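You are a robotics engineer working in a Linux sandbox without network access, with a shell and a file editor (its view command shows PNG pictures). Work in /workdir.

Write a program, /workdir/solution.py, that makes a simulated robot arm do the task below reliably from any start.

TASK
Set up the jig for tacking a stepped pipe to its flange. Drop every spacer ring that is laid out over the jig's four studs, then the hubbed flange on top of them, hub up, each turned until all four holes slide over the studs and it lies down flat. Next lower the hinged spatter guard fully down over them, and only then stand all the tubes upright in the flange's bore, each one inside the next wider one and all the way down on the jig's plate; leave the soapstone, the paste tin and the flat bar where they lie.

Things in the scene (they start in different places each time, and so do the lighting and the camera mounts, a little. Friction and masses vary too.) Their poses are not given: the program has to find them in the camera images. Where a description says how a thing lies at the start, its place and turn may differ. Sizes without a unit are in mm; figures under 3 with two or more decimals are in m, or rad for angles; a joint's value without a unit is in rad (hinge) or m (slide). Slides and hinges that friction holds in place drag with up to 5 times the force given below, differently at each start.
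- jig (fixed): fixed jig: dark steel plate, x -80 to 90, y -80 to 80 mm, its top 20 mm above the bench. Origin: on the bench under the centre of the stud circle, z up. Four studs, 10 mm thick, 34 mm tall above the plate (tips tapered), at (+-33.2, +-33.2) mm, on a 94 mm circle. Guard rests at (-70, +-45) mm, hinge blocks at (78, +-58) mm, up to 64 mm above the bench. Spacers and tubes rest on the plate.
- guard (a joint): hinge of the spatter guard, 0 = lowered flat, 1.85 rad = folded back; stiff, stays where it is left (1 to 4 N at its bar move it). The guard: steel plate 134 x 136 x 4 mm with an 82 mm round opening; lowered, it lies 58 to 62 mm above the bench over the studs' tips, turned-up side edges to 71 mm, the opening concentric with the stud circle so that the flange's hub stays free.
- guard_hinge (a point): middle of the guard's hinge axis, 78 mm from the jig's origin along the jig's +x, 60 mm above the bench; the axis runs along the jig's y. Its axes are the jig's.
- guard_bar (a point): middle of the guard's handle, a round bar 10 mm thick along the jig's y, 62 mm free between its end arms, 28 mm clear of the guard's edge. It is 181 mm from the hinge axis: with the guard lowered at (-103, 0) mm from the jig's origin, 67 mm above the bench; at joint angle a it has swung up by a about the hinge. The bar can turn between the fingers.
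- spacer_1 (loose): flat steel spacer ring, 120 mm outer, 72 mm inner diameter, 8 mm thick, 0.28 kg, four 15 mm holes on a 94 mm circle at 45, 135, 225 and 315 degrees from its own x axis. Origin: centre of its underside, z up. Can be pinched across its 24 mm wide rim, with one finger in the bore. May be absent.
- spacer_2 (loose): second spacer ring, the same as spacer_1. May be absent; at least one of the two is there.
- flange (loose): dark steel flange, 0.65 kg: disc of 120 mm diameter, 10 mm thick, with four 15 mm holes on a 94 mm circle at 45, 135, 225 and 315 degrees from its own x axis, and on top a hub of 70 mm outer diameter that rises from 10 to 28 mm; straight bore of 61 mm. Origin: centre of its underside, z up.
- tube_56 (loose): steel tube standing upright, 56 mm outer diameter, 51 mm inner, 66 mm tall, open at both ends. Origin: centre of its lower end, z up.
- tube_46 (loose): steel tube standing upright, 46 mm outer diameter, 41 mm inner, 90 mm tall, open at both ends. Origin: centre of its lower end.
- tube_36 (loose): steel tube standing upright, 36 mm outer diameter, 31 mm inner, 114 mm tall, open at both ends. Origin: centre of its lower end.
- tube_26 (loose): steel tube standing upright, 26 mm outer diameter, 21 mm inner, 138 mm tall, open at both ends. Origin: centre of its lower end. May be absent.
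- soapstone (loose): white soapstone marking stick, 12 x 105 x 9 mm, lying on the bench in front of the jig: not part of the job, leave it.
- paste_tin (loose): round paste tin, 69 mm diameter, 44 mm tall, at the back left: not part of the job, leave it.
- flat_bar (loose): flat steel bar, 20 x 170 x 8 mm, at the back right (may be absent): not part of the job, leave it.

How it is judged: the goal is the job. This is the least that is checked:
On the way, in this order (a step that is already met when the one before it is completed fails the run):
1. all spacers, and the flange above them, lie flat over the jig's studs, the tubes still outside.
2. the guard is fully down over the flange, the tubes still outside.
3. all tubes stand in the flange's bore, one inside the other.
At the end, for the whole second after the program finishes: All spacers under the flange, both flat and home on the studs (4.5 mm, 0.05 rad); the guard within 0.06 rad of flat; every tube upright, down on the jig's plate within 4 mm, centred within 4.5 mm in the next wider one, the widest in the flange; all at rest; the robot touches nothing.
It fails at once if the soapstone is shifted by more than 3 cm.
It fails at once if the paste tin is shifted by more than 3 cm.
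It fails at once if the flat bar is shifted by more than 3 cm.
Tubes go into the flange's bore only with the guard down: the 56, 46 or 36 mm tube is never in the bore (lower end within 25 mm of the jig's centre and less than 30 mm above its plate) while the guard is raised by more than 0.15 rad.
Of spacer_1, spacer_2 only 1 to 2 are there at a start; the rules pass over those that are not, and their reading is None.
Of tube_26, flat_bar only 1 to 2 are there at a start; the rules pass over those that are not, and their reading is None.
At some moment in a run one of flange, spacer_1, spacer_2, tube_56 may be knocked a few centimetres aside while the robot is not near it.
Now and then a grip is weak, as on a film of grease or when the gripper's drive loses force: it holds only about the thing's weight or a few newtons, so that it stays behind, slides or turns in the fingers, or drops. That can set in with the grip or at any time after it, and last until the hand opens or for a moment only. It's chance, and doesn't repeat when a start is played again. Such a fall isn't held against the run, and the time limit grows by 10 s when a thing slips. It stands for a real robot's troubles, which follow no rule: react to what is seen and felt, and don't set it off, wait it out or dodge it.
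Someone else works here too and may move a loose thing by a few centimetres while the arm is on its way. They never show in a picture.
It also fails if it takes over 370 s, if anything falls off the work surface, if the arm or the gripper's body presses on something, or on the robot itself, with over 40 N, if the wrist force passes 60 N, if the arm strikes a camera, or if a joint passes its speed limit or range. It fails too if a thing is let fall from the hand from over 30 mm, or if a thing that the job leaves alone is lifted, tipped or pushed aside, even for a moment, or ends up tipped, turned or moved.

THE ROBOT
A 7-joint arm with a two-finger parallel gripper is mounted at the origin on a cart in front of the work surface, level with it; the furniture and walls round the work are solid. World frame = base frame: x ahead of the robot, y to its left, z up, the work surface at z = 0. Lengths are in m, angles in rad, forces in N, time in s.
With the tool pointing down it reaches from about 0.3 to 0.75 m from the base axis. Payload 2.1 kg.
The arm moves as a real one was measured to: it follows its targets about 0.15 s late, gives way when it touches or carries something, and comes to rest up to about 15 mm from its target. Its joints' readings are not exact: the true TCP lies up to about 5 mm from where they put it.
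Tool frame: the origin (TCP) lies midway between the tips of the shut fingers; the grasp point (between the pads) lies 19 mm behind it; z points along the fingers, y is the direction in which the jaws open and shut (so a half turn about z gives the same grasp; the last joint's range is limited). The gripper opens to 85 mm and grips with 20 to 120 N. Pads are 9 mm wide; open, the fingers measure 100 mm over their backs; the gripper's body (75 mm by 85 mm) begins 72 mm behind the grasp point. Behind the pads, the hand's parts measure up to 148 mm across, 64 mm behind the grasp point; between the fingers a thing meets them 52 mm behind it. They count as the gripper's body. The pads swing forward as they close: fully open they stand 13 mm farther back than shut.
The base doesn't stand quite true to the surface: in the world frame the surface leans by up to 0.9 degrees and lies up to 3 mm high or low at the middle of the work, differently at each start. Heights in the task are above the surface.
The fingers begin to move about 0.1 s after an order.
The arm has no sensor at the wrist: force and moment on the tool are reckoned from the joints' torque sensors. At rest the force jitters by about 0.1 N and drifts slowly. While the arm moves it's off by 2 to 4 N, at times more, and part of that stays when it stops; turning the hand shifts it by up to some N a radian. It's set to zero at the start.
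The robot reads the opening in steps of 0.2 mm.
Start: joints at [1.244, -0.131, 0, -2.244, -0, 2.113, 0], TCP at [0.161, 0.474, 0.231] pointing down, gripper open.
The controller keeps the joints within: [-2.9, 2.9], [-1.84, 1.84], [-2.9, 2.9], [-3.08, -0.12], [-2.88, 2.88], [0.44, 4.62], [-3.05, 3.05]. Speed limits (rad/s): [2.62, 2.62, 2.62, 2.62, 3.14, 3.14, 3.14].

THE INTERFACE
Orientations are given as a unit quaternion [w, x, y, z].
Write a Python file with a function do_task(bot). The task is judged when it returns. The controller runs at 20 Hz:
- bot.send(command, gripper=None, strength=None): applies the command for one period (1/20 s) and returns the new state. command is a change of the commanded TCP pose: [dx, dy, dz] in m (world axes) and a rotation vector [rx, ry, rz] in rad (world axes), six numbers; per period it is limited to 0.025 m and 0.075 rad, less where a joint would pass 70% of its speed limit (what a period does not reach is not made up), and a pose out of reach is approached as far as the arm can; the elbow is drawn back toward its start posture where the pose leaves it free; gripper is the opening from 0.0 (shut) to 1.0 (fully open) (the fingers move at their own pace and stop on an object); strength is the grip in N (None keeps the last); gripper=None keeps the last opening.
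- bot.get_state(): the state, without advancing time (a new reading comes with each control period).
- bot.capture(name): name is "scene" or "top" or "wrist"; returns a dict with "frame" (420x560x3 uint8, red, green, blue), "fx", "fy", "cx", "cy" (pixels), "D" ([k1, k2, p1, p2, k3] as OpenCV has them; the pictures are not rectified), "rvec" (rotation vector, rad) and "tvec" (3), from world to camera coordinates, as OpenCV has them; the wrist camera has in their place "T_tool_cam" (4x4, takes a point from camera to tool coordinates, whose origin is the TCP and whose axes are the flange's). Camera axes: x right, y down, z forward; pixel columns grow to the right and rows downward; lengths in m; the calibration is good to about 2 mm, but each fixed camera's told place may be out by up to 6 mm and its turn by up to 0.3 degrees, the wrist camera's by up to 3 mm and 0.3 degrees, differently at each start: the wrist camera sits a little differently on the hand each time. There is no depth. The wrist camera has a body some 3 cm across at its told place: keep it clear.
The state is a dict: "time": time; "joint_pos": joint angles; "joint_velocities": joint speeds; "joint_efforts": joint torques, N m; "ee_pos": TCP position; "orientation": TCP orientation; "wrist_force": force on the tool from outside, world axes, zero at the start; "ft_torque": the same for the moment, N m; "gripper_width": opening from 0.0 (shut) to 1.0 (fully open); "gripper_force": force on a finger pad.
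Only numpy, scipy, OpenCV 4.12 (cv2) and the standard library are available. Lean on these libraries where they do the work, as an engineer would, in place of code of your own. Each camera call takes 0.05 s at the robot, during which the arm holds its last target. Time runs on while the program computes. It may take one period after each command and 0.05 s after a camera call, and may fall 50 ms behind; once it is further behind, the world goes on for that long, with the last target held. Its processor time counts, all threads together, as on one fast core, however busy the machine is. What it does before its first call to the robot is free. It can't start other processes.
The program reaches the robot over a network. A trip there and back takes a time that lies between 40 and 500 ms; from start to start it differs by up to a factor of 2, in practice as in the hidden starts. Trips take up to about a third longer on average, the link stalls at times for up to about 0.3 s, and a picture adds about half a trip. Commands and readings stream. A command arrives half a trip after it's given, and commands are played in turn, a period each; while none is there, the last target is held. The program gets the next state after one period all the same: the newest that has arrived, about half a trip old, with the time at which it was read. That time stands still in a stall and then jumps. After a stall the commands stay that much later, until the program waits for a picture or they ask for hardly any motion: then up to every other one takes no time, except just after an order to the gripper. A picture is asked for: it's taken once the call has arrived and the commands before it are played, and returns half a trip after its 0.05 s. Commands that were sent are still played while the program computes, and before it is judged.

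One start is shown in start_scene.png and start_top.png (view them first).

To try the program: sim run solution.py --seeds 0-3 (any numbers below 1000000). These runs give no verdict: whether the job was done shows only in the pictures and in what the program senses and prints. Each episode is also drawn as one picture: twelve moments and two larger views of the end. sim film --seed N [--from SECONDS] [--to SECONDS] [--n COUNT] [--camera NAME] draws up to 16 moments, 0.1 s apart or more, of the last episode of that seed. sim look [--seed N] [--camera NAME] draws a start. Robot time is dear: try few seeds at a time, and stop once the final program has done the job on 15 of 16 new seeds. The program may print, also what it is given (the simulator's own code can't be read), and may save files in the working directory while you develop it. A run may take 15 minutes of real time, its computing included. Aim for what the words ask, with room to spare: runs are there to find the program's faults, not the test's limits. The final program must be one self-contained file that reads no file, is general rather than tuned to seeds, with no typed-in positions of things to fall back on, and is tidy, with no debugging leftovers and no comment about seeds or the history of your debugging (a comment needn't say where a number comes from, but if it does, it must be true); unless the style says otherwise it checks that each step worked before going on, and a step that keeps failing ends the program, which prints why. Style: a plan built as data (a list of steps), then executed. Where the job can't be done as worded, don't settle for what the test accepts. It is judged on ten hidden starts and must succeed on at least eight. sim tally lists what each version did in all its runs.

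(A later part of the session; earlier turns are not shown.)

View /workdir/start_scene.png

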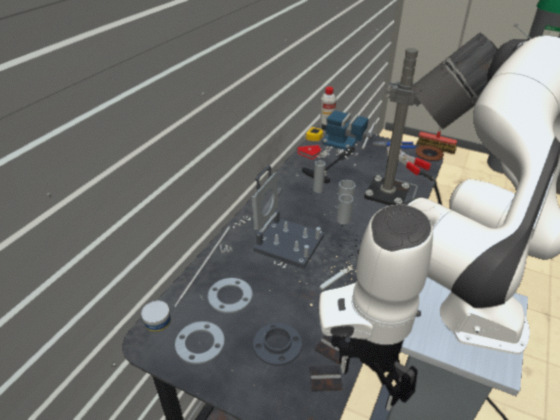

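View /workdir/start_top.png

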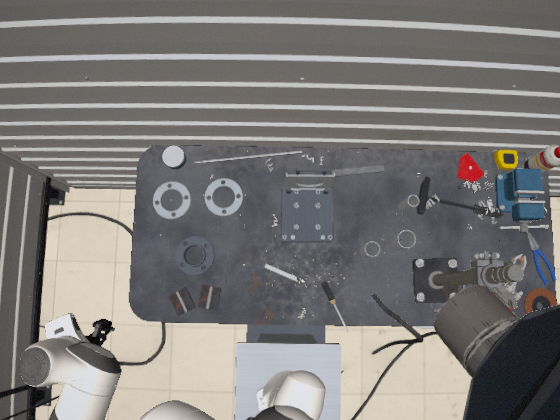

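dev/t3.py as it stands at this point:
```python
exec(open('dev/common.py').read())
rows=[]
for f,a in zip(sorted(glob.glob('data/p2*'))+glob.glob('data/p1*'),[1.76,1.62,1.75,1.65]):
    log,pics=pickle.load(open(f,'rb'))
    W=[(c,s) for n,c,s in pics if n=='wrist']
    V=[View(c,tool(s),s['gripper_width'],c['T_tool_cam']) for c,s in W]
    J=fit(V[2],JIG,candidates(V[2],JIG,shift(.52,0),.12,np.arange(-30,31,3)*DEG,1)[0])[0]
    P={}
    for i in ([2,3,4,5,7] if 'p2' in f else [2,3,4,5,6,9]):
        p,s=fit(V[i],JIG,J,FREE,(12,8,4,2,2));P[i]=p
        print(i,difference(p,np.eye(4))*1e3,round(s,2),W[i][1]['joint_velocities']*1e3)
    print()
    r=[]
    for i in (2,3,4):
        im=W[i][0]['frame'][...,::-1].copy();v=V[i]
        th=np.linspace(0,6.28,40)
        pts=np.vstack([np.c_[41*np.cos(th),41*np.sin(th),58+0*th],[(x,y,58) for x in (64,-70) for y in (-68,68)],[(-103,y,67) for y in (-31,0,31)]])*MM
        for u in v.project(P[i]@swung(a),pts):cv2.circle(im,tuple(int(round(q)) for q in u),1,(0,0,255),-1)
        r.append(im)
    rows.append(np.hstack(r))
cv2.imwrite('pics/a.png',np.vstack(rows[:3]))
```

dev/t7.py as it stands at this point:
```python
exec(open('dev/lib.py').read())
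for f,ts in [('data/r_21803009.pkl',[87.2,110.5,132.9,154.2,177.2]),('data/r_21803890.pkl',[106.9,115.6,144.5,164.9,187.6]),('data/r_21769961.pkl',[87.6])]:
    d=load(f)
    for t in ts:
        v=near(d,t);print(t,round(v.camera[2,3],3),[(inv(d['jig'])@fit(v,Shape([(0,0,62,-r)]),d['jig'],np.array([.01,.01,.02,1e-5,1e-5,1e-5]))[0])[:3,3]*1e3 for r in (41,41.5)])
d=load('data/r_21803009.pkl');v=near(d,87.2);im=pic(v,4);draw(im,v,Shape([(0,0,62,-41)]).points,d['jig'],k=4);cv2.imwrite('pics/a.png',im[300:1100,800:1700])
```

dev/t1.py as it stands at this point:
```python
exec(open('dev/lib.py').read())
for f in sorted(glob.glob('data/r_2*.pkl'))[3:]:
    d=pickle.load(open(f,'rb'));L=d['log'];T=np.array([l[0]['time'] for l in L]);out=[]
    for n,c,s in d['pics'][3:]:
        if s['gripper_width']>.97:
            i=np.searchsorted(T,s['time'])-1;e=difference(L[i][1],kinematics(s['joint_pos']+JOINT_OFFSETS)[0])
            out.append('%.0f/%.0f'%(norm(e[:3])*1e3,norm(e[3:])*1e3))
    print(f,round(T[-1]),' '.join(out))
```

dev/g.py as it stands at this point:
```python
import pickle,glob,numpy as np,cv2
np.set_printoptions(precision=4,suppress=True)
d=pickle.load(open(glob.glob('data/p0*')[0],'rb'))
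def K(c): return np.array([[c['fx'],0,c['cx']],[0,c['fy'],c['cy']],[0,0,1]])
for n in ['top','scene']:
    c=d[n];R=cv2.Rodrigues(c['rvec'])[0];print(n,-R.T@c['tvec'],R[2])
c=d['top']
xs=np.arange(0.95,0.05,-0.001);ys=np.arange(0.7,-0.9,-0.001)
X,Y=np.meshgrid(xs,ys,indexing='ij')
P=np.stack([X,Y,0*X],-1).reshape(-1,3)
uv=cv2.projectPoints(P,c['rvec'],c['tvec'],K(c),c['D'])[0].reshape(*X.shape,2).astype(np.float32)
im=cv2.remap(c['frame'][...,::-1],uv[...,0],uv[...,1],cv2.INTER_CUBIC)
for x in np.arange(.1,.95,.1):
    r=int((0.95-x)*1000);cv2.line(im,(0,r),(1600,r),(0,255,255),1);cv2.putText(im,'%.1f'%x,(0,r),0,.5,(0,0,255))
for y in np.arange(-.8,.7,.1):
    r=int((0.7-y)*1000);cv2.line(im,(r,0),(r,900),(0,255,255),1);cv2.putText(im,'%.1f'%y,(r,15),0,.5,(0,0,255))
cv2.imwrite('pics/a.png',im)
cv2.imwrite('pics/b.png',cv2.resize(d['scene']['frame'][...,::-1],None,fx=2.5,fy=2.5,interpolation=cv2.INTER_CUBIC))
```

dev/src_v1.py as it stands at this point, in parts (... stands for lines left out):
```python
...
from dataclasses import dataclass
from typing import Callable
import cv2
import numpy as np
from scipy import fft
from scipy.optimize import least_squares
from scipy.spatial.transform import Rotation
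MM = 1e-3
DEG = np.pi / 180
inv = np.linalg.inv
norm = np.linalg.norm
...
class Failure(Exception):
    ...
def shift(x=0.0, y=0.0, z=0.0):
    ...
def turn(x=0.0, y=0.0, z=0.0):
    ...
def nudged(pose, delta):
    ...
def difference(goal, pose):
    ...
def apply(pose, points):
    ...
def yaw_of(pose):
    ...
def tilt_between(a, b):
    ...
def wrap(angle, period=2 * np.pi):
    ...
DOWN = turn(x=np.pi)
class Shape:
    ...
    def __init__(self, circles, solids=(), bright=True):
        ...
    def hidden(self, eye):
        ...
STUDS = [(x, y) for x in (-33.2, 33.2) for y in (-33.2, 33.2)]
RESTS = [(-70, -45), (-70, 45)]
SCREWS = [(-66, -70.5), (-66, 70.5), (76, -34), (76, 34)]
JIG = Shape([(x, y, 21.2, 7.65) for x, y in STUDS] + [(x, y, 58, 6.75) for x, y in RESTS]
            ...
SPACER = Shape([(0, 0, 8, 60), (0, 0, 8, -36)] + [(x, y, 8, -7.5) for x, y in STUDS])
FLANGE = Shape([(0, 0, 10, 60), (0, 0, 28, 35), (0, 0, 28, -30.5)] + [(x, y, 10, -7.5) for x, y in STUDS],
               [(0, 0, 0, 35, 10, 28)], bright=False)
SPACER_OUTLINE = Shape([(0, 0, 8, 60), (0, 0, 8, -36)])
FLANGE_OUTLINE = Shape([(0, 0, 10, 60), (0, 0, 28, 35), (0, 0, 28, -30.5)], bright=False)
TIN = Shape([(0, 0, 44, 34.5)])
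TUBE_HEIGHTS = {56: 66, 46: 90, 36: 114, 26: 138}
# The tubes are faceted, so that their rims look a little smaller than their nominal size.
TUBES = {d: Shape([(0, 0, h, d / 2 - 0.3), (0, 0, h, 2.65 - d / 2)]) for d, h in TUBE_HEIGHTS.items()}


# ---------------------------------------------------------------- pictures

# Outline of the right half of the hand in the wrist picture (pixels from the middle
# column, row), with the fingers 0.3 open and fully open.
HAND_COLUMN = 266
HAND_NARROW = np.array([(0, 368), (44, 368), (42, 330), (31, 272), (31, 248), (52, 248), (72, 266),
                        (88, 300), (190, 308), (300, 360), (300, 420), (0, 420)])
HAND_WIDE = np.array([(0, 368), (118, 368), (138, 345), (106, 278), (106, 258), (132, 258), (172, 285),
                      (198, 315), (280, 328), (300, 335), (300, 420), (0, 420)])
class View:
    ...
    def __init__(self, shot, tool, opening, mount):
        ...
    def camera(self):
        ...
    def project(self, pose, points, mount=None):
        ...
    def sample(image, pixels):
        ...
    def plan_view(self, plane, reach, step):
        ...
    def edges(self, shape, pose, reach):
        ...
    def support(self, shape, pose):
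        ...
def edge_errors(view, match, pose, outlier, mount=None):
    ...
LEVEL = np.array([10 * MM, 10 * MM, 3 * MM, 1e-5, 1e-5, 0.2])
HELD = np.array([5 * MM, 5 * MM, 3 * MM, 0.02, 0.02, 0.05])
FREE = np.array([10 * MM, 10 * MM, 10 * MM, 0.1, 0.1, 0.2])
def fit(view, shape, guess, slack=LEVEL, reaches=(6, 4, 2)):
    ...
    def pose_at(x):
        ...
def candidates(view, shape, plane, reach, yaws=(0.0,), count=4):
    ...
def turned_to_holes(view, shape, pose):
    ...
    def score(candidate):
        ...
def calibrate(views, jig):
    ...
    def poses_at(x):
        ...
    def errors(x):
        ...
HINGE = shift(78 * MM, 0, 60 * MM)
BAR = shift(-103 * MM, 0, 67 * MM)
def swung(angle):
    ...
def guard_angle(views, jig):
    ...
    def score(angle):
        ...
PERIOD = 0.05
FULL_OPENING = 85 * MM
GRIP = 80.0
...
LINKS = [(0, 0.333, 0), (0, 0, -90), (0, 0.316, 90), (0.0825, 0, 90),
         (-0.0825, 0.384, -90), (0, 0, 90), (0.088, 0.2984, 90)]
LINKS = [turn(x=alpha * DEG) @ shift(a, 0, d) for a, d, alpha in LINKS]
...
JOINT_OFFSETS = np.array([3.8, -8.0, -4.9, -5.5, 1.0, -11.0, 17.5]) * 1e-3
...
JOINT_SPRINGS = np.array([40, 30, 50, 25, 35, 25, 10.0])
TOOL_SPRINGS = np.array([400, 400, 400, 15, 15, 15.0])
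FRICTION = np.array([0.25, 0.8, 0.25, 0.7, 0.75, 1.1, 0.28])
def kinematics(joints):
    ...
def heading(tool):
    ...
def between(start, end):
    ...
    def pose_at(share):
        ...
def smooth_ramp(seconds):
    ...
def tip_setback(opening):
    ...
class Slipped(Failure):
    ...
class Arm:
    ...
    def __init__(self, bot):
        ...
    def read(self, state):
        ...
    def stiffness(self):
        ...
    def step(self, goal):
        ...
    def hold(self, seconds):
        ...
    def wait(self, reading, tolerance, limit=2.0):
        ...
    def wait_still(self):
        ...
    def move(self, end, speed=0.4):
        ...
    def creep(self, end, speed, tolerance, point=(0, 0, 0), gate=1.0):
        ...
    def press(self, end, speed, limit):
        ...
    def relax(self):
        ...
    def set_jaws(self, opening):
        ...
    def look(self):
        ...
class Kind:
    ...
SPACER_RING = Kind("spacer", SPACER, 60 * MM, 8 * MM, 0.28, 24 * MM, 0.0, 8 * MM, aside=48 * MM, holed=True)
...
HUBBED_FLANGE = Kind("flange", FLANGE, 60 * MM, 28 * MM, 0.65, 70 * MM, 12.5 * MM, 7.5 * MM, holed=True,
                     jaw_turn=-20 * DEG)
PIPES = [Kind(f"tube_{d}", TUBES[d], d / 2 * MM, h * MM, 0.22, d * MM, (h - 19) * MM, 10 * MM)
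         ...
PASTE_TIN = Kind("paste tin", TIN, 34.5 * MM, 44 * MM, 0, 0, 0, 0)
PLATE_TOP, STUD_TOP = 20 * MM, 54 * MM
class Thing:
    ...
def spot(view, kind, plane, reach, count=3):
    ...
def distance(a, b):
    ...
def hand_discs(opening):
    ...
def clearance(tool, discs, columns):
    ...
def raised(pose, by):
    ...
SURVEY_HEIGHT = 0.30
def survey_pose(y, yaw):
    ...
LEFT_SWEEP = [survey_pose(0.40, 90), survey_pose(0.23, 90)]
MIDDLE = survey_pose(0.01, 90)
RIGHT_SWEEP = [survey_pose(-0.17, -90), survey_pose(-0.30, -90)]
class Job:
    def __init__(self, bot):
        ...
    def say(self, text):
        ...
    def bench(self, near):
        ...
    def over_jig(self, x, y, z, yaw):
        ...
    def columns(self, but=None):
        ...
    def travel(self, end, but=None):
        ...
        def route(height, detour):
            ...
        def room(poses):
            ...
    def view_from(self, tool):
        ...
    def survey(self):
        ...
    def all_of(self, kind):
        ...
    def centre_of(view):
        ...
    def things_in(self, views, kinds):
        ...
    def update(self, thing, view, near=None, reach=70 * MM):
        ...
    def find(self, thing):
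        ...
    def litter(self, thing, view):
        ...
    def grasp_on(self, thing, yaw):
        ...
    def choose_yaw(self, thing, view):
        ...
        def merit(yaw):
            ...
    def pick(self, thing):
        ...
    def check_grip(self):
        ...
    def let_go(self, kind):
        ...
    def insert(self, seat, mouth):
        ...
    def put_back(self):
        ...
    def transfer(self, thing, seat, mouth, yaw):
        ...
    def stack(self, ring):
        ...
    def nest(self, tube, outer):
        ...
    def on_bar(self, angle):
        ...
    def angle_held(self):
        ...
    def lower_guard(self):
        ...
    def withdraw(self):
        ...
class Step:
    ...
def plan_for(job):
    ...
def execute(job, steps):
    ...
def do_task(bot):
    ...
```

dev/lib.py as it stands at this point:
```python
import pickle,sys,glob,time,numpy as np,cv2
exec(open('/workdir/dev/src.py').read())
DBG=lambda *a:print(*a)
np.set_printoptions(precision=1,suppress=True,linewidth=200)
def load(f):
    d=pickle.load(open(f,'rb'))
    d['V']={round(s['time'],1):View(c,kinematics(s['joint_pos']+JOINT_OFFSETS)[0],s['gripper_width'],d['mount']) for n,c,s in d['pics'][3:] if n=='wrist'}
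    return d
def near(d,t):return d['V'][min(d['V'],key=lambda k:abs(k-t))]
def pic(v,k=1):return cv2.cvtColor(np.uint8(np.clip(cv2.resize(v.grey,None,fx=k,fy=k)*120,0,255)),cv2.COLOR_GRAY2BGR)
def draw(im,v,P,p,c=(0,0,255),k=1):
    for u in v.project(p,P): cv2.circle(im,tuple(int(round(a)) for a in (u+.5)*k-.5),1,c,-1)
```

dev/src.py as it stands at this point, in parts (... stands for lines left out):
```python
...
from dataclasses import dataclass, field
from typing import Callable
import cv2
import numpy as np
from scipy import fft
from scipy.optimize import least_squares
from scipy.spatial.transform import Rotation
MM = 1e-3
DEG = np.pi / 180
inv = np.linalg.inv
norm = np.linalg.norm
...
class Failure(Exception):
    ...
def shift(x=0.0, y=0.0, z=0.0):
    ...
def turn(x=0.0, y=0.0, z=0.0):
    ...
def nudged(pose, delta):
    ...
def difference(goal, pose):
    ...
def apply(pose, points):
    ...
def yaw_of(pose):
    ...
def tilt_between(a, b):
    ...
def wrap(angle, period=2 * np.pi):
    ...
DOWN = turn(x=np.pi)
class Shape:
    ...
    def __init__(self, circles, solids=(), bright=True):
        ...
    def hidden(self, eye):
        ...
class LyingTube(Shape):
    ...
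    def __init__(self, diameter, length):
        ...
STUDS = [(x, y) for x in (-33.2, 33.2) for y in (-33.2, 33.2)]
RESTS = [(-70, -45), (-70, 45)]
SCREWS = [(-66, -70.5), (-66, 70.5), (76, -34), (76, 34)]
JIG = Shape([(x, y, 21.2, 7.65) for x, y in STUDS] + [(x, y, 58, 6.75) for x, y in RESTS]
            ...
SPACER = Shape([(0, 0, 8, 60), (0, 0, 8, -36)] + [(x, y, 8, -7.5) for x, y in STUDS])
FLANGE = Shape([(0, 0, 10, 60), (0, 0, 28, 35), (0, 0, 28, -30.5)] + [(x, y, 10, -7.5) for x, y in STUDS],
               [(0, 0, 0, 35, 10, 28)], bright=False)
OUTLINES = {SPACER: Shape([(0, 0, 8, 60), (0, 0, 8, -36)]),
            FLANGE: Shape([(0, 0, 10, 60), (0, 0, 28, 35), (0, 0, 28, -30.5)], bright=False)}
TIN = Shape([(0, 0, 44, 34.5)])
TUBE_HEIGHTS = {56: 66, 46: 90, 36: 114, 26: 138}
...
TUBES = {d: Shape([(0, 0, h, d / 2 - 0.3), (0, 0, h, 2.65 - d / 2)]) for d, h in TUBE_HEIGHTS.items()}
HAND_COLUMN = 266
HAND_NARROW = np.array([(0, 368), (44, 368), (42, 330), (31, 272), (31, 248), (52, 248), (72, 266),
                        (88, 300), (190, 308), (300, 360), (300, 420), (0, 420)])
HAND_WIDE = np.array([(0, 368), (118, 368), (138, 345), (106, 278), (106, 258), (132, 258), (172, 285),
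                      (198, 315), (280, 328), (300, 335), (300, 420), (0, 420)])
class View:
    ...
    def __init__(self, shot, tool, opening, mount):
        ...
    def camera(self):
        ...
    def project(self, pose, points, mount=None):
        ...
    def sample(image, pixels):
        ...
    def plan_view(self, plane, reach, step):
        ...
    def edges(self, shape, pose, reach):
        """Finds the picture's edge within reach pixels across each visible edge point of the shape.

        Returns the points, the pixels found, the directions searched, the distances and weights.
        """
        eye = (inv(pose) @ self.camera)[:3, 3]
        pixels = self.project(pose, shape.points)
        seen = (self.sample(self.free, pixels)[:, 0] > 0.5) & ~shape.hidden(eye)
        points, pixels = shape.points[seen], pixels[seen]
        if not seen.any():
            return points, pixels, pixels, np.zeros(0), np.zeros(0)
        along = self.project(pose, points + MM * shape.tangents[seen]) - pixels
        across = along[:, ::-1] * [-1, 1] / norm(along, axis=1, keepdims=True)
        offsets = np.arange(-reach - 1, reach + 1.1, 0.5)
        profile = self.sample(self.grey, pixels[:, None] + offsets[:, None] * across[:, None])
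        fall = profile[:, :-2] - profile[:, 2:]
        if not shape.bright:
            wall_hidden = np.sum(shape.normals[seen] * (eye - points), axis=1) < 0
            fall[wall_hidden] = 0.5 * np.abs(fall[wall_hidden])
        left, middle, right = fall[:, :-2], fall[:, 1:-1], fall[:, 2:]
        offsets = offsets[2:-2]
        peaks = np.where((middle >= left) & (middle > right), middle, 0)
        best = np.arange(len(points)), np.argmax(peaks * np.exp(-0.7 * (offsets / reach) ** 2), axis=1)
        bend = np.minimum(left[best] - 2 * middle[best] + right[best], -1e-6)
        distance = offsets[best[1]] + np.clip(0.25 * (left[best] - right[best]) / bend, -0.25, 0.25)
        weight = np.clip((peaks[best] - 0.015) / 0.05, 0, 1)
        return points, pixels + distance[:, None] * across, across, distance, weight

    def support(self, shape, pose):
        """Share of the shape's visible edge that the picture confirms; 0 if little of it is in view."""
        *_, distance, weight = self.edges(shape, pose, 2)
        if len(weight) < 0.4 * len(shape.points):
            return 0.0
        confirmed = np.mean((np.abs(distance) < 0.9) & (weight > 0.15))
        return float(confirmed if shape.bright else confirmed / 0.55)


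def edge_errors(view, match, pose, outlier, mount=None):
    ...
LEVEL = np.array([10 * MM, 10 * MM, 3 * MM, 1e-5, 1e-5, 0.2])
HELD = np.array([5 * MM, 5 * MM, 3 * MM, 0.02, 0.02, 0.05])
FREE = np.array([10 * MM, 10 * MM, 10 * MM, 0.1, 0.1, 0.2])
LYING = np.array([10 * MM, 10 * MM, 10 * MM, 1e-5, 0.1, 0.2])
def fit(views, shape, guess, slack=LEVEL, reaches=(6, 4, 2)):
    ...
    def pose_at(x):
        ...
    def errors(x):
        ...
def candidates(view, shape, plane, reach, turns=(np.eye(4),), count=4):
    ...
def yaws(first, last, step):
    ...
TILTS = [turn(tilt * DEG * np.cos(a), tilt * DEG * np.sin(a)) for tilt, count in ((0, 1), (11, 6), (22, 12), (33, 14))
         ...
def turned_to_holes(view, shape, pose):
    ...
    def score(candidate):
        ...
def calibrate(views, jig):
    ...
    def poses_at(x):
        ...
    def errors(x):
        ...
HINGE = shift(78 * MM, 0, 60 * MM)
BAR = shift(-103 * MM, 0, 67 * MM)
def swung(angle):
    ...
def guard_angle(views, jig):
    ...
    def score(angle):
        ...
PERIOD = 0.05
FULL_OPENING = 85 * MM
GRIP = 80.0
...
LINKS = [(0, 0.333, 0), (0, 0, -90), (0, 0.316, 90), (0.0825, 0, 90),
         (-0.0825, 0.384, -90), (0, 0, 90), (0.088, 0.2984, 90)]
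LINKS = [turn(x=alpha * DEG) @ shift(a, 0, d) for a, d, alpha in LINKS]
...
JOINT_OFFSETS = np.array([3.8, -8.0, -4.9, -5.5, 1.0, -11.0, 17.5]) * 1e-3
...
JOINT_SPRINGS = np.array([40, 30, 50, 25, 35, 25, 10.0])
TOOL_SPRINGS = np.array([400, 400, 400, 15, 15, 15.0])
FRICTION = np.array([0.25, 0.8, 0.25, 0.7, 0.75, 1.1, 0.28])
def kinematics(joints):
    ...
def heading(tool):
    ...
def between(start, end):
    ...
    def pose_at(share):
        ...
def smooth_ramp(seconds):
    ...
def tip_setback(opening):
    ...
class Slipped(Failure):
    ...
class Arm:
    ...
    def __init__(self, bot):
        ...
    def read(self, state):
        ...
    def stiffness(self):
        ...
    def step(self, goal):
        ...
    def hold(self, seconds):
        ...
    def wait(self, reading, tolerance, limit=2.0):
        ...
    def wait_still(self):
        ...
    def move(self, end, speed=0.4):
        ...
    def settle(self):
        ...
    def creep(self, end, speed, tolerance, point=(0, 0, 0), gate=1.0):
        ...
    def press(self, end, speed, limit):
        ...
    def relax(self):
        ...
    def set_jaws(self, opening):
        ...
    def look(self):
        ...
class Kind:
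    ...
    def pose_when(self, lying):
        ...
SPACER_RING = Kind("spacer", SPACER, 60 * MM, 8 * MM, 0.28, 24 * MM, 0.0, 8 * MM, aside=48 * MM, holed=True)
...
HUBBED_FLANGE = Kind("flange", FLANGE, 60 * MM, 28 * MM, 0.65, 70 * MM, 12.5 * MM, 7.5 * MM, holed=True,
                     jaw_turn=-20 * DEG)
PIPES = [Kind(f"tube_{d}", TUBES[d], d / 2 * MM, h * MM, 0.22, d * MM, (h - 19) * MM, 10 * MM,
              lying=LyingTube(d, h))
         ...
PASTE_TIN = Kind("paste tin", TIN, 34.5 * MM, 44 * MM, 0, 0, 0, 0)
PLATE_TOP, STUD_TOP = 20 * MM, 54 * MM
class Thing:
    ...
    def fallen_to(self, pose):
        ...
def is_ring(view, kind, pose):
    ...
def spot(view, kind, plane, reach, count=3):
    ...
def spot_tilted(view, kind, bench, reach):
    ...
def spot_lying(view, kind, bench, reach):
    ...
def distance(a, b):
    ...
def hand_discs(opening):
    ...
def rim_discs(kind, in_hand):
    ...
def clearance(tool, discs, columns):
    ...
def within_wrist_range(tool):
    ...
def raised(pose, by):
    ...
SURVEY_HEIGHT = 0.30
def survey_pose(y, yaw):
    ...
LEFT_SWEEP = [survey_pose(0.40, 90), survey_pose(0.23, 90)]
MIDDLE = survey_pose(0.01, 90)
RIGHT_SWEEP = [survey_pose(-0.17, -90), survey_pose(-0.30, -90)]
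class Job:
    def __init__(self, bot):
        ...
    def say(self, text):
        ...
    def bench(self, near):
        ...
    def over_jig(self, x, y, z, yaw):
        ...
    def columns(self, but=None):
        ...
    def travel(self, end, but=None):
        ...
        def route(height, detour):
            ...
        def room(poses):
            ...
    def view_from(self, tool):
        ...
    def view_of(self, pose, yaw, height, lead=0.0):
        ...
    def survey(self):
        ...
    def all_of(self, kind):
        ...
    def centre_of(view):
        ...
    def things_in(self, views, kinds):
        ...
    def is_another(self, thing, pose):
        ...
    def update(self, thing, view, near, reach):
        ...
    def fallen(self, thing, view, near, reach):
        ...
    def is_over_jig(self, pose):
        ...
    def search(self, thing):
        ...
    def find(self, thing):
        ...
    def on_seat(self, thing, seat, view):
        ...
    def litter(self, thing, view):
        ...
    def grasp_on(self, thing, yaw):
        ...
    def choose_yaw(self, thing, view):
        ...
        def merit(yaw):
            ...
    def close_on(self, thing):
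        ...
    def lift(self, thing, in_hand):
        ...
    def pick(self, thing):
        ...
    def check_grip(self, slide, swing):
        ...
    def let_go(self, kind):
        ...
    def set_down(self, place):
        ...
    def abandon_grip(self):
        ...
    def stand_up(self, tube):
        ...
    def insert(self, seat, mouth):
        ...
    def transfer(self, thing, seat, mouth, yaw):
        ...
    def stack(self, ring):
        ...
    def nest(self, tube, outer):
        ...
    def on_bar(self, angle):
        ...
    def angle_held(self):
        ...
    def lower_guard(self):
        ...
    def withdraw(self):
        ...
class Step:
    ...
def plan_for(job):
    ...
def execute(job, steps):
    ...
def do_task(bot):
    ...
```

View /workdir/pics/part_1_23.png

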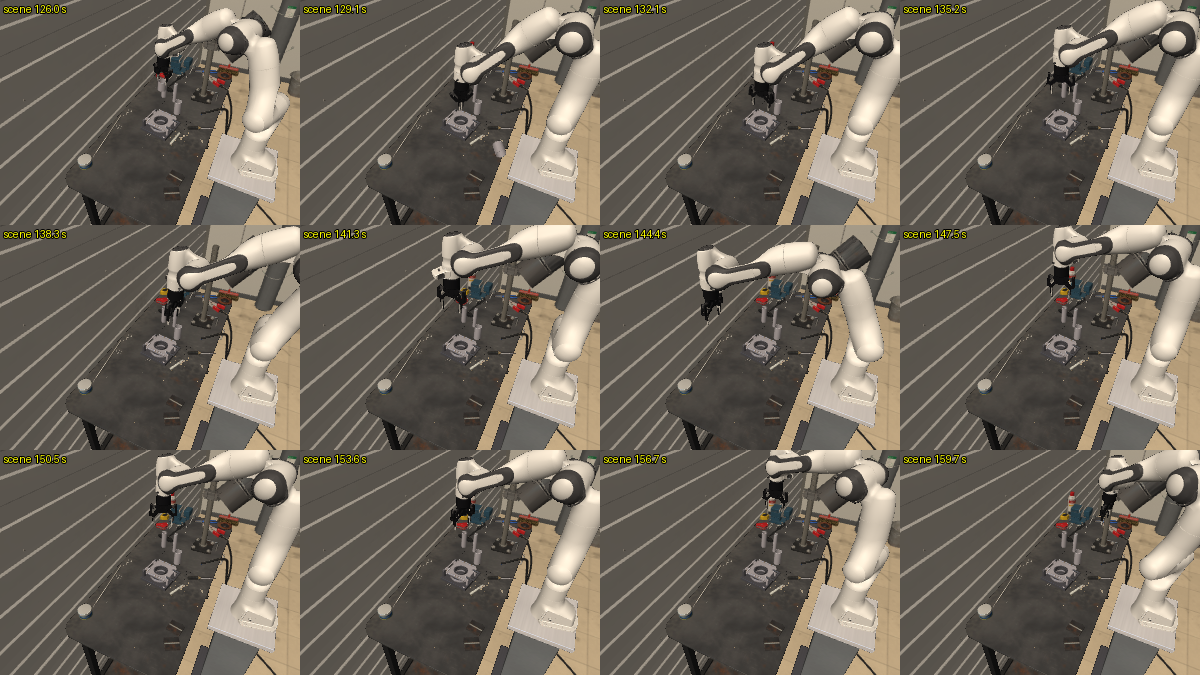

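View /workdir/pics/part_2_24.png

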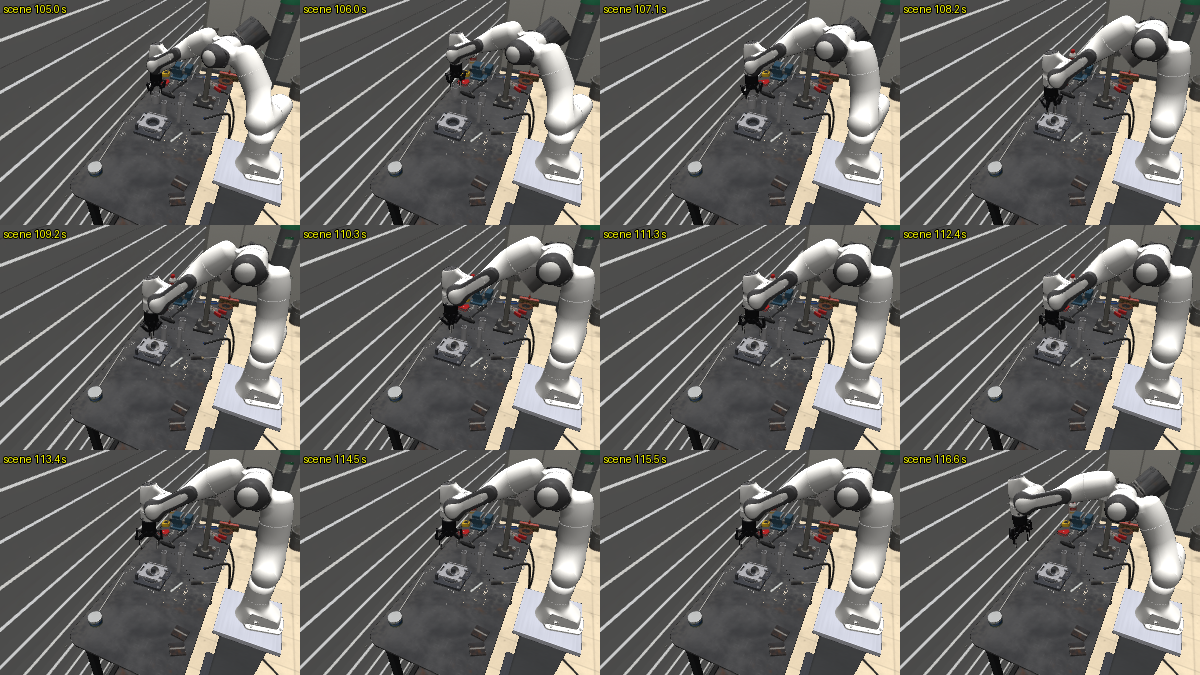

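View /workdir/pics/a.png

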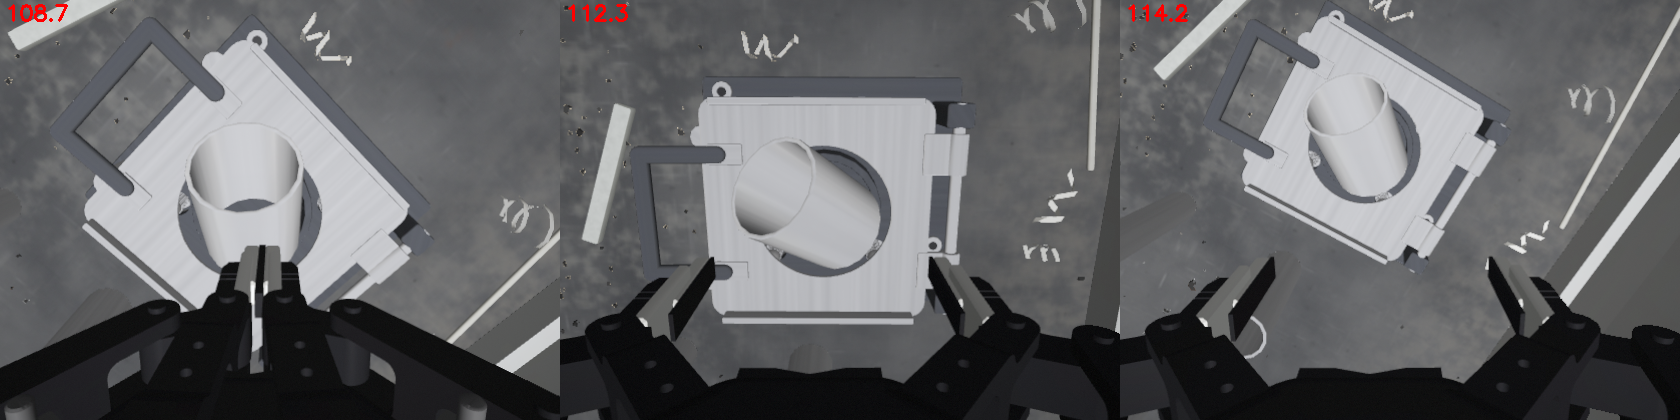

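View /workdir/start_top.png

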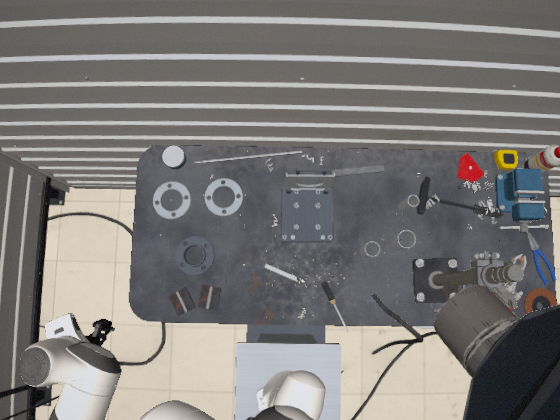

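```bash
cd /workdir && cat > dev/t3.py <<'E'
exec(open('dev/lib.py').read())
D=hand_discs(.085)
for f in ['data/r_22069543.pkl','data/r_22075308.pkl']:
    d=pickle.load(open(f,'rb'))
    for s,g,c,j in d['log'][-2:]:
        p=kinematics(s['joint_pos']+JOINT_OFFSETS)[0];print(s['time'],p[:3,3]*1e3,yaw_of(p)/DEG,s['wrist_force'],s['joint_pos']/DEG); print(np.c_[apply(p,D[-3:,:3]),D[-3:,3]]*1e3)
for f in sorted(glob.glob('data/r_2*.pkl'))[3:]:
    d=pickle.load(open(f,'rb'));best=[];pole=[]
    for s,g,c,j in d['log']:
        p=kinematics(s['joint_pos']+JOINT_OFFSETS)[0];C=apply(p,D[:,:3]);x=C[:,0]+D[:,3];best.append((x.max(),s['time'],x.argmax(),C[x.argmax(),1],C[x.argmax(),2]))
        q=norm(C[-3:,:2]-[.27,-.35],axis=1)-D[-3:,3];pole.append((q.min(),s['time'],*p[:3,3]))
    print(f,np.round(max(best),3).tolist(),np.round(min(pole),3).tolist(),'jig',d['jig'][:2,3]*1e3)
d=load('data/r_22069543.pkl')
ims=[]
for t,v in list(d['V'].items())[:9]:
    g,fr=v.plan_view(shift(.55,0,0),.6,.0015);ims.append(np.where(fr>.9,g,0))
im=np.zeros_like(ims[0])
for g in ims[::-1]: im=np.where(g>0,g,im)
im=cv2.cvtColor(np.uint8(np.clip(im*110,0,255)),cv2.COLOR_GRAY2BGR)
for x in np.arange(.2,.95,.1): u=int(400+(x-.55)/.0015);cv2.line(im,(u,0),(u,800),(0,255,0),1);cv2.putText(im,'%.1f'%x,(u,15),0,.5,(0,255,255))
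for y in np.arange(-.5,.6,.1): u=int(400+y/.0015);cv2.putText(im,'%.1f'%y,(100,u),0,.5,(0,255,255))
cv2.imwrite('pics/b.png',im)
E
python3 dev/t3.py; sim look --seed 23 --camera top;  sim look --seed 24 --camera top
```

View /workdir/pics/b.png

```text
116.3917 [681.3 -18.8 230.9] -28.476203893264042 [-0.4  1.4 -0.1] [ -5.8  22.9   4.7 -89.3  -0.9 114.5  26.2]
[[616.7  15.8 379.3  24. ]
 [675.  -21.6 418.8  48. ]
 [691.9 -78.6 418.5  34. ]]
116.4583 [694.1 -12.6 233.7] -24.01410848813527 [-0.1  1.5  1.2] [ -5.5  25.4   5.2 -85.1  -1.4 112.8  22.5]
[[626.9  17.4 382.   24. ]
 [687.9 -15.3 421.6  48. ]
 [709.2 -70.7 421.5  34. ]]
159.5667 [ 344.7 -343.7  254.7] -7.336398556048869 [26.6 10.8  1.2] [ -36.   -12.4   -8.4 -130.7   -2.4  120.9  -36.7]
[[ 272.2 -326.9  402.6   24. ]
 [ 340.2 -338.8  442.6   48. ]
 [ 376.4 -385.8  444.7   34. ]]
159.6167 [ 344.4 -343.8  254.7] -7.294907057308795 [29.2 12.2  1.8] [ -36.1  -12.4   -8.2 -130.7   -2.4  120.9  -36.8]
[[ 272.  -327.   402.6   24. ]
 [ 340.  -338.9  442.6   48. ]
 [ 376.3 -385.9  444.6   34. ]]
data/r_21803009.pkl [0.722, 54.533, 12.0, 0.224, 0.269] [0.119, 95.408, 0.457, -0.25, 0.038] jig [563.9   8.8]
data/r_21803890.pkl [0.724, 96.983, 2.0, -0.015, 0.289] [0.094, 147.7, 0.402, -0.233, 0.206] jig [527.1  -7.7]
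data/r_21845525.pkl [0.747, 81.042, 12.0, 0.317, 0.34] [0.092, 164.933, 0.396, -0.221, 0.204] jig [532.5 -63.5]
data/r_21847262.pkl [0.697, 99.9, 2.0, -0.018, 0.295] [0.093, 134.65, 0.419, -0.277, 0.199] jig [533.3   0.2]
data/r_21849163.pkl [0.711, 101.542, 2.0, 0.029, 0.294] [0.159, 140.775, 0.489, -0.337, 0.088] jig [528.9   9.1]
data/r_21859412.pkl [0.678, 123.208, 2.0, 0.021, 0.292] [0.097, 210.85, 0.411, -0.319, 0.12] jig [486.5   0.7]
data/r_21883260.pkl [0.606, 5.608, 12.0, 0.359, 0.488] [0.219, 18.708, 0.433, -0.09, 0.303] jig [483.5 -52.4]
data/r_21900988.pkl [0.714, 28.308, 2.0, -0.005, 0.299] [0.155, 41.508, 0.464, -0.212, 0.205] jig [547.9  12. ]
data/r_21918424.pkl [0.626, 59.167, 12.0, 0.322, 0.252] [0.171, 23.367, 0.516, -0.29, 0.301] jig [484.  -52.8]
data/r_21994309.pkl [0.708, 145.483, 12.0, 0.193, 0.259] [0.122, 191.333, 0.45, -0.339, 0.114] jig [484.  -52.8]
data/r_22021394.pkl [0.704, 151.608, 2.0, -0.01, 0.293] [0.127, 204.15, 0.418, -0.191, 0.207] jig [545.3   4.1]
data/r_22069543.pkl [0.743, 116.458, 12.0, -0.071, 0.421] [0.171, 26.808, 0.516, -0.289, 0.301] jig [562.3 -51.5]
data/r_22075308.pkl [0.773, 144.775, 12.0, 0.047, 0.44] [-0.001, 159.617, 0.344, -0.344, 0.255] jig [487. -42.]
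data/r_22078698.pkl [0.759, 97.142, 2.0, -0.036, 0.295] [0.124, 133.683, 0.424, -0.214, 0.198] jig [588. -45.]
data/r_22081890.pkl [0.718, 58.267, 12.0, 0.284, 0.278] [0.151, 184.425, 0.466, -0.224, 0.214] jig [507.6  -6.1]
data/r_22084686.pkl [0.731, 159.467, 2.0, -0.302, 0.261] [0.11, 180.6, 0.429, -0.256, 0.207] jig [511.7 -32.7]
picture: /workdir/pics/look_18.png
picture: /workdir/pics/look_19.png
```

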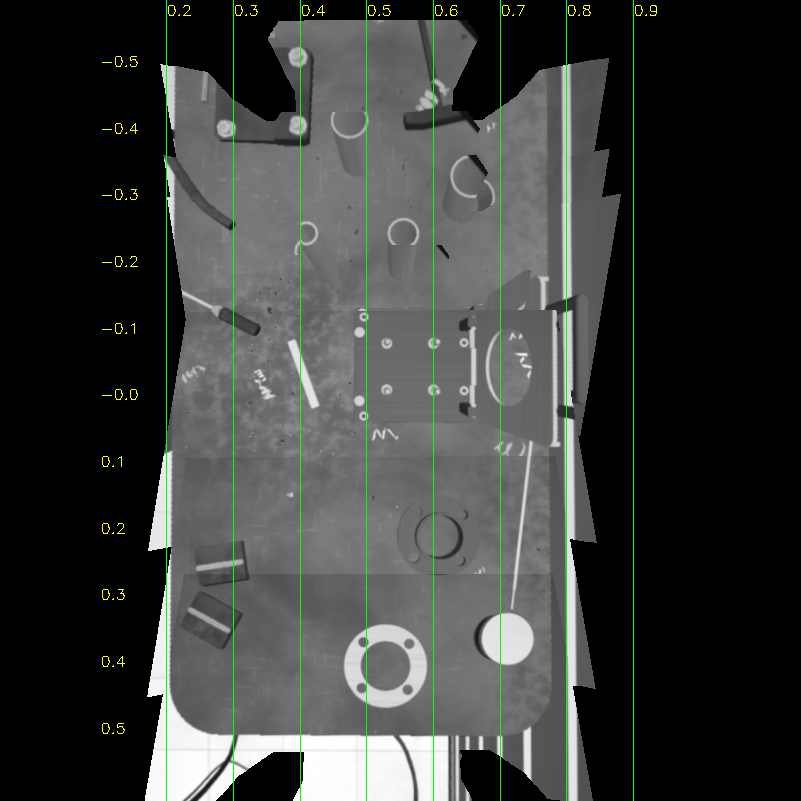

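```bash
cd /workdir && cat > dev/e2.py <<'E'
exec(open('dev/ed.py').read())
R('''TUBES = {d: Shape([(0, 0, h, d / 2 - 0.3), (0, 0, h, 2.65 - d / 2)]) for d, h in TUBE_HEIGHTS.items()}
''','''RIMS = {d: Shape([(0, 0, 0, d / 2 - 0.3), (0, 0, 0, 2.65 - d / 2)]) for d in TUBE_HEIGHTS}
TUBES = {d: Shape([(0, 0, h, d / 2 - 0.3), (0, 0, h, 2.65 - d / 2)]) for d, h in TUBE_HEIGHTS.items()}
''')
W()
E
cat > dev/t4.py <<'E'
exec(open('dev/lib.py').read())
d=load('data/r_22069543.pkl');jig=d['jig']
RIM=Shape([(0,0,0,27.7),(0,0,0,2.65-28)])
T2=[turn(tilt * DEG * np.cos(a), tilt * DEG * np.sin(a)) for tilt, count in ((0, 1), (20, 6), (35, 12), (48, 16)) for a in np.linspace(0, np.pi*2, count, endpoint=False)]
V=[near(d,112.3),near(d,114.2)]
SL=np.array([.01,.01,.02,.3,.3,.1])
for name,TT in (('T',TILTS),('T2',T2)):
 for v in V:
  t0=time.process_time();G=[]
  for h in (50,80,110,145,185):
    for g in candidates(v,RIM,jig@shift(z=h*MM),.1,TT,count=2):
        G.append(fit(v,RIM,g,SL,(8,4,2)))
  print(name,time.process_time()-t0)
  for p,s in sorted(G,key=lambda i:-i[1])[:5]:
    q,s2=fit(V,RIM,p,SL,(16,10,6,4,2));a=inv(jig)@p;b=inv(jig)@q
    print('  ',a[:3,3]*1e3,a[:3,2]*100,round(s,2),'->',b[:3,3]*1e3,b[:3,2]*100,round(s2,2))
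E
python3 dev/t4.py
```

```text
T 0.652988313
   [  3.3  29.4 155.9] [ 7.9 55.1 83.1] 0.35 -> [  3.1  27.  155.9] [ -0.5  -1.7 100. ] 0.04
   [-29.9  10.9  61.7] [68.1 -9.9 72.5] 0.31 -> [-21.9  21.6  95.6] [ 72.3 -24.3  64.7] 0.14
   [-27.9  31.  113.6] [-17.2  34.7  92.2] 0.27 -> [-26.   36.3 129.9] [-36.   11.   92.6] 0.16
   [ -0.9  40.2 187.9] [-34.3 -16.7  92.4] 0.24 -> [ -0.2  42.5 189.5] [-44.4  -5.7  89.4] 0.03
   [-42.2 -51.4  63.5] [ 13.9 -27.1  95.3] 0.21 -> [-39.2 -44.   78.3] [ 10.  -34.3  93.4] 0.14
T 0.5546720630000004
   [ -1.1  18.8 181. ] [ 1.1 32.3 94.6] 0.36 -> [ -1.1  17.6 180.1] [ -0.8   0.9 100. ] 0.04
   [-25.7  25.4 106. ] [ 46.8 -28.1  83.8] 0.3 -> [-24.6  27.1 116.9] [ 53.5 -27.2  80. ] 0.29
   [-36.6  17.4  49.5] [-18.5  -5.   98.1] 0.29 -> [-28.3  25.3  84.1] [-21.4  16.7  96.3] 0.11
   [-25.1  35.5 150. ] [52.1 20.9 82.8] 0.26 -> [-27.3  37.4 138.1] [32.6 31.  89.3] 0.11
   [-47.2 -46.4  57.8] [27.8 -3.3 96. ] 0.18 -> [-47.9 -44.2  58.2] [-3.5 37.3 92.7] 0.13
T2 0.5639845449999998
   [  3.3  29.4 155.9] [ 8.  55.1 83.1] 0.35 -> [  3.1  27.  156.2] [ -0.7  -2.2 100. ] 0.04
   [-29.8  10.9  62.1] [ 68.  -11.3  72.4] 0.32 -> [-22.   21.6  95.6] [ 72.4 -24.3  64.6] 0.14
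   [-27.7  30.  113. ] [-17.   49.5  85.2] 0.26 -> [-28.   28.6 111. ] [-16.6  56.   81.2] 0.2
   [ 31.4 -44.5  83.5] [ -9.3 -47.   87.8] 0.21 -> [ 30.7 -42.3  86.4] [-11.7 -43.9  89.1] 0.13
   [ -0.6  37.9 183.5] [-28.9 -18.1  94. ] 0.21 -> [  0.2  33.4 176.1] [-13.6 -22.4  96.5] 0.1
T2 0.5607729969999999
   [-22.8  22.3  96. ] [ 63.2 -39.3  66.8] 0.53 -> [-21.9  21.6  95.8] [ 72.4 -24.3  64.5] 0.14
   [ -1.1  18.8 180.9] [ 0.5 31.5 94.9] 0.35 -> [ -1.   17.6 179.8] [  1.2   2.4 100. ] 0.03
   [-25.1  35.4 149.1] [52.7 17.9 83.1] 0.28 -> [-27.4  37.1 137.8] [31.4 28.5 90.6] 0.1
   [-35.6  17.7  47.6] [32.9 22.4 91.7] 0.27 -> [-23.4  24.6 102. ] [ 64.9 -16.9  74.2] 0.15
   [-43.6 -45.7  64.4] [ 53.6 -21.8  81.5] 0.21 -> [-40.6 -43.7  75.4] [ 38.5 -30.7  87. ] 0.14
```

```bash
cd /workdir && cat > dev/t4.py <<'E'
src=open('dev/lib.py').read()
exec(src)
code=open('dev/src.py').read()
code=code.replace("        if not shape.bright:\n            wall_hidden","        if shape.bright is None:\n            fall=np.abs(fall)\n        elif not shape.bright:\n            wall_hidden").replace("confirmed if shape.bright else","confirmed if shape.bright is not False else")
exec(code)
d=load('data/r_22069543.pkl');jig=d['jig']
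RIM=Shape([(0,0,0,27.7),(0,0,0,2.65-28)],bright=None)
T2=[turn(tilt * DEG * np.cos(a), tilt * DEG * np.sin(a)) for tilt, count in ((0, 1), (20, 6), (35, 12), (48, 16)) for a in np.linspace(0, np.pi*2, count, endpoint=False)]
V=[near(d,112.3),near(d,114.2)]
SL=np.array([.01,.01,.02,.3,.3,.1])
best=[]
for name,TT in (('T2',T2),):
 for v in V:
  t0=time.process_time();G=[]
  for h in (50,70,90,115,145,185):
    for g in candidates(v,RIM,jig@shift(z=h*MM),.1,TT,count=2):
        G.append(fit(v,RIM,g,SL,(8,4,2)))
  print(name,time.process_time()-t0)
  for p,s in sorted(G,key=lambda i:-i[1])[:5]:
    q,s2=fit(V,RIM,p,SL,(16,10,6,4,2));a=inv(jig)@p;b=inv(jig)@q;best.append((s2,q))
    print('  ',a[:3,3]*1e3,a[:3,2]*100,round(s,2),'->',b[:3,3]*1e3,b[:3,2]*100,round(s2,2))
q=max(best,key=lambda i:i[0])[1]
ims=[]
for v in V:
    im=pic(v,3);draw(im,v,RIM.points,q,k=3);ims.append(im[150:900,400:1100])
cv2.imwrite('pics/b.png',np.hstack(ims))
E
python3 dev/t4.py
```

View /workdir/pics/b.png

```text
T2 0.8064717319999999
   [-25.4  19.2  78.6] [ 70.7 -15.4  69.1] 0.72 -> [-22.9  22.1  92.3] [ 71.4 -29.7  63.4] 0.46
   [-23.7  21.4  86.3] [ 71.1 -20.2  67.4] 0.65 -> [-22.9  22.2  92.2] [ 71.3 -29.8  63.5] 0.51
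   [-24.5  20.9  82. ] [ 66.8 -27.1  69.4] 0.62 -> [-23.   22.1  91.9] [ 71.1 -30.   63.6] 0.48
   [  2.5  23.  142.7] [-1.1 -3.8 99.9] 0.49 -> [  2.8  22.5 140.8] [  1.4  -0.8 100. ] 0.09
   [  4.9  21.1 128.3] [-34.4  -1.7  93.9] 0.38 -> [  7.6  15.6 115.7] [22.7 28.1 93.2] 0.13
T2 0.660460225
   [ -0.7  16.5 162.2] [-25.3 -27.8  92.7] 0.4 -> [ -0.7  17.2 162.8] [ 6.2 11.2 99.2] 0.15
   [ -4.9  20.  189. ] [-24.8 -25.6  93.4] 0.4 -> [ -4.6  19.9 186.9] [-19.2 -28.4  93.9] 0.12
   [ 7.3 -3.1 84.2] [ 19.2 -14.2  97.1] 0.37 -> [  8.4   3.7 114.1] [ 29.4 -29.   91.1] 0.27
   [ 6.9 -2.6 87.8] [ 19.  -21.2  95.9] 0.36 -> [  8.4   3.6 114. ] [ 29.5 -29.4  90.9] 0.27
   [ -0.8   0.4 144.1] [  5.4 -56.3  82.4] 0.36 -> [  0.4   5.7 158.5] [  9.  -44.9  88.9] 0.13
```

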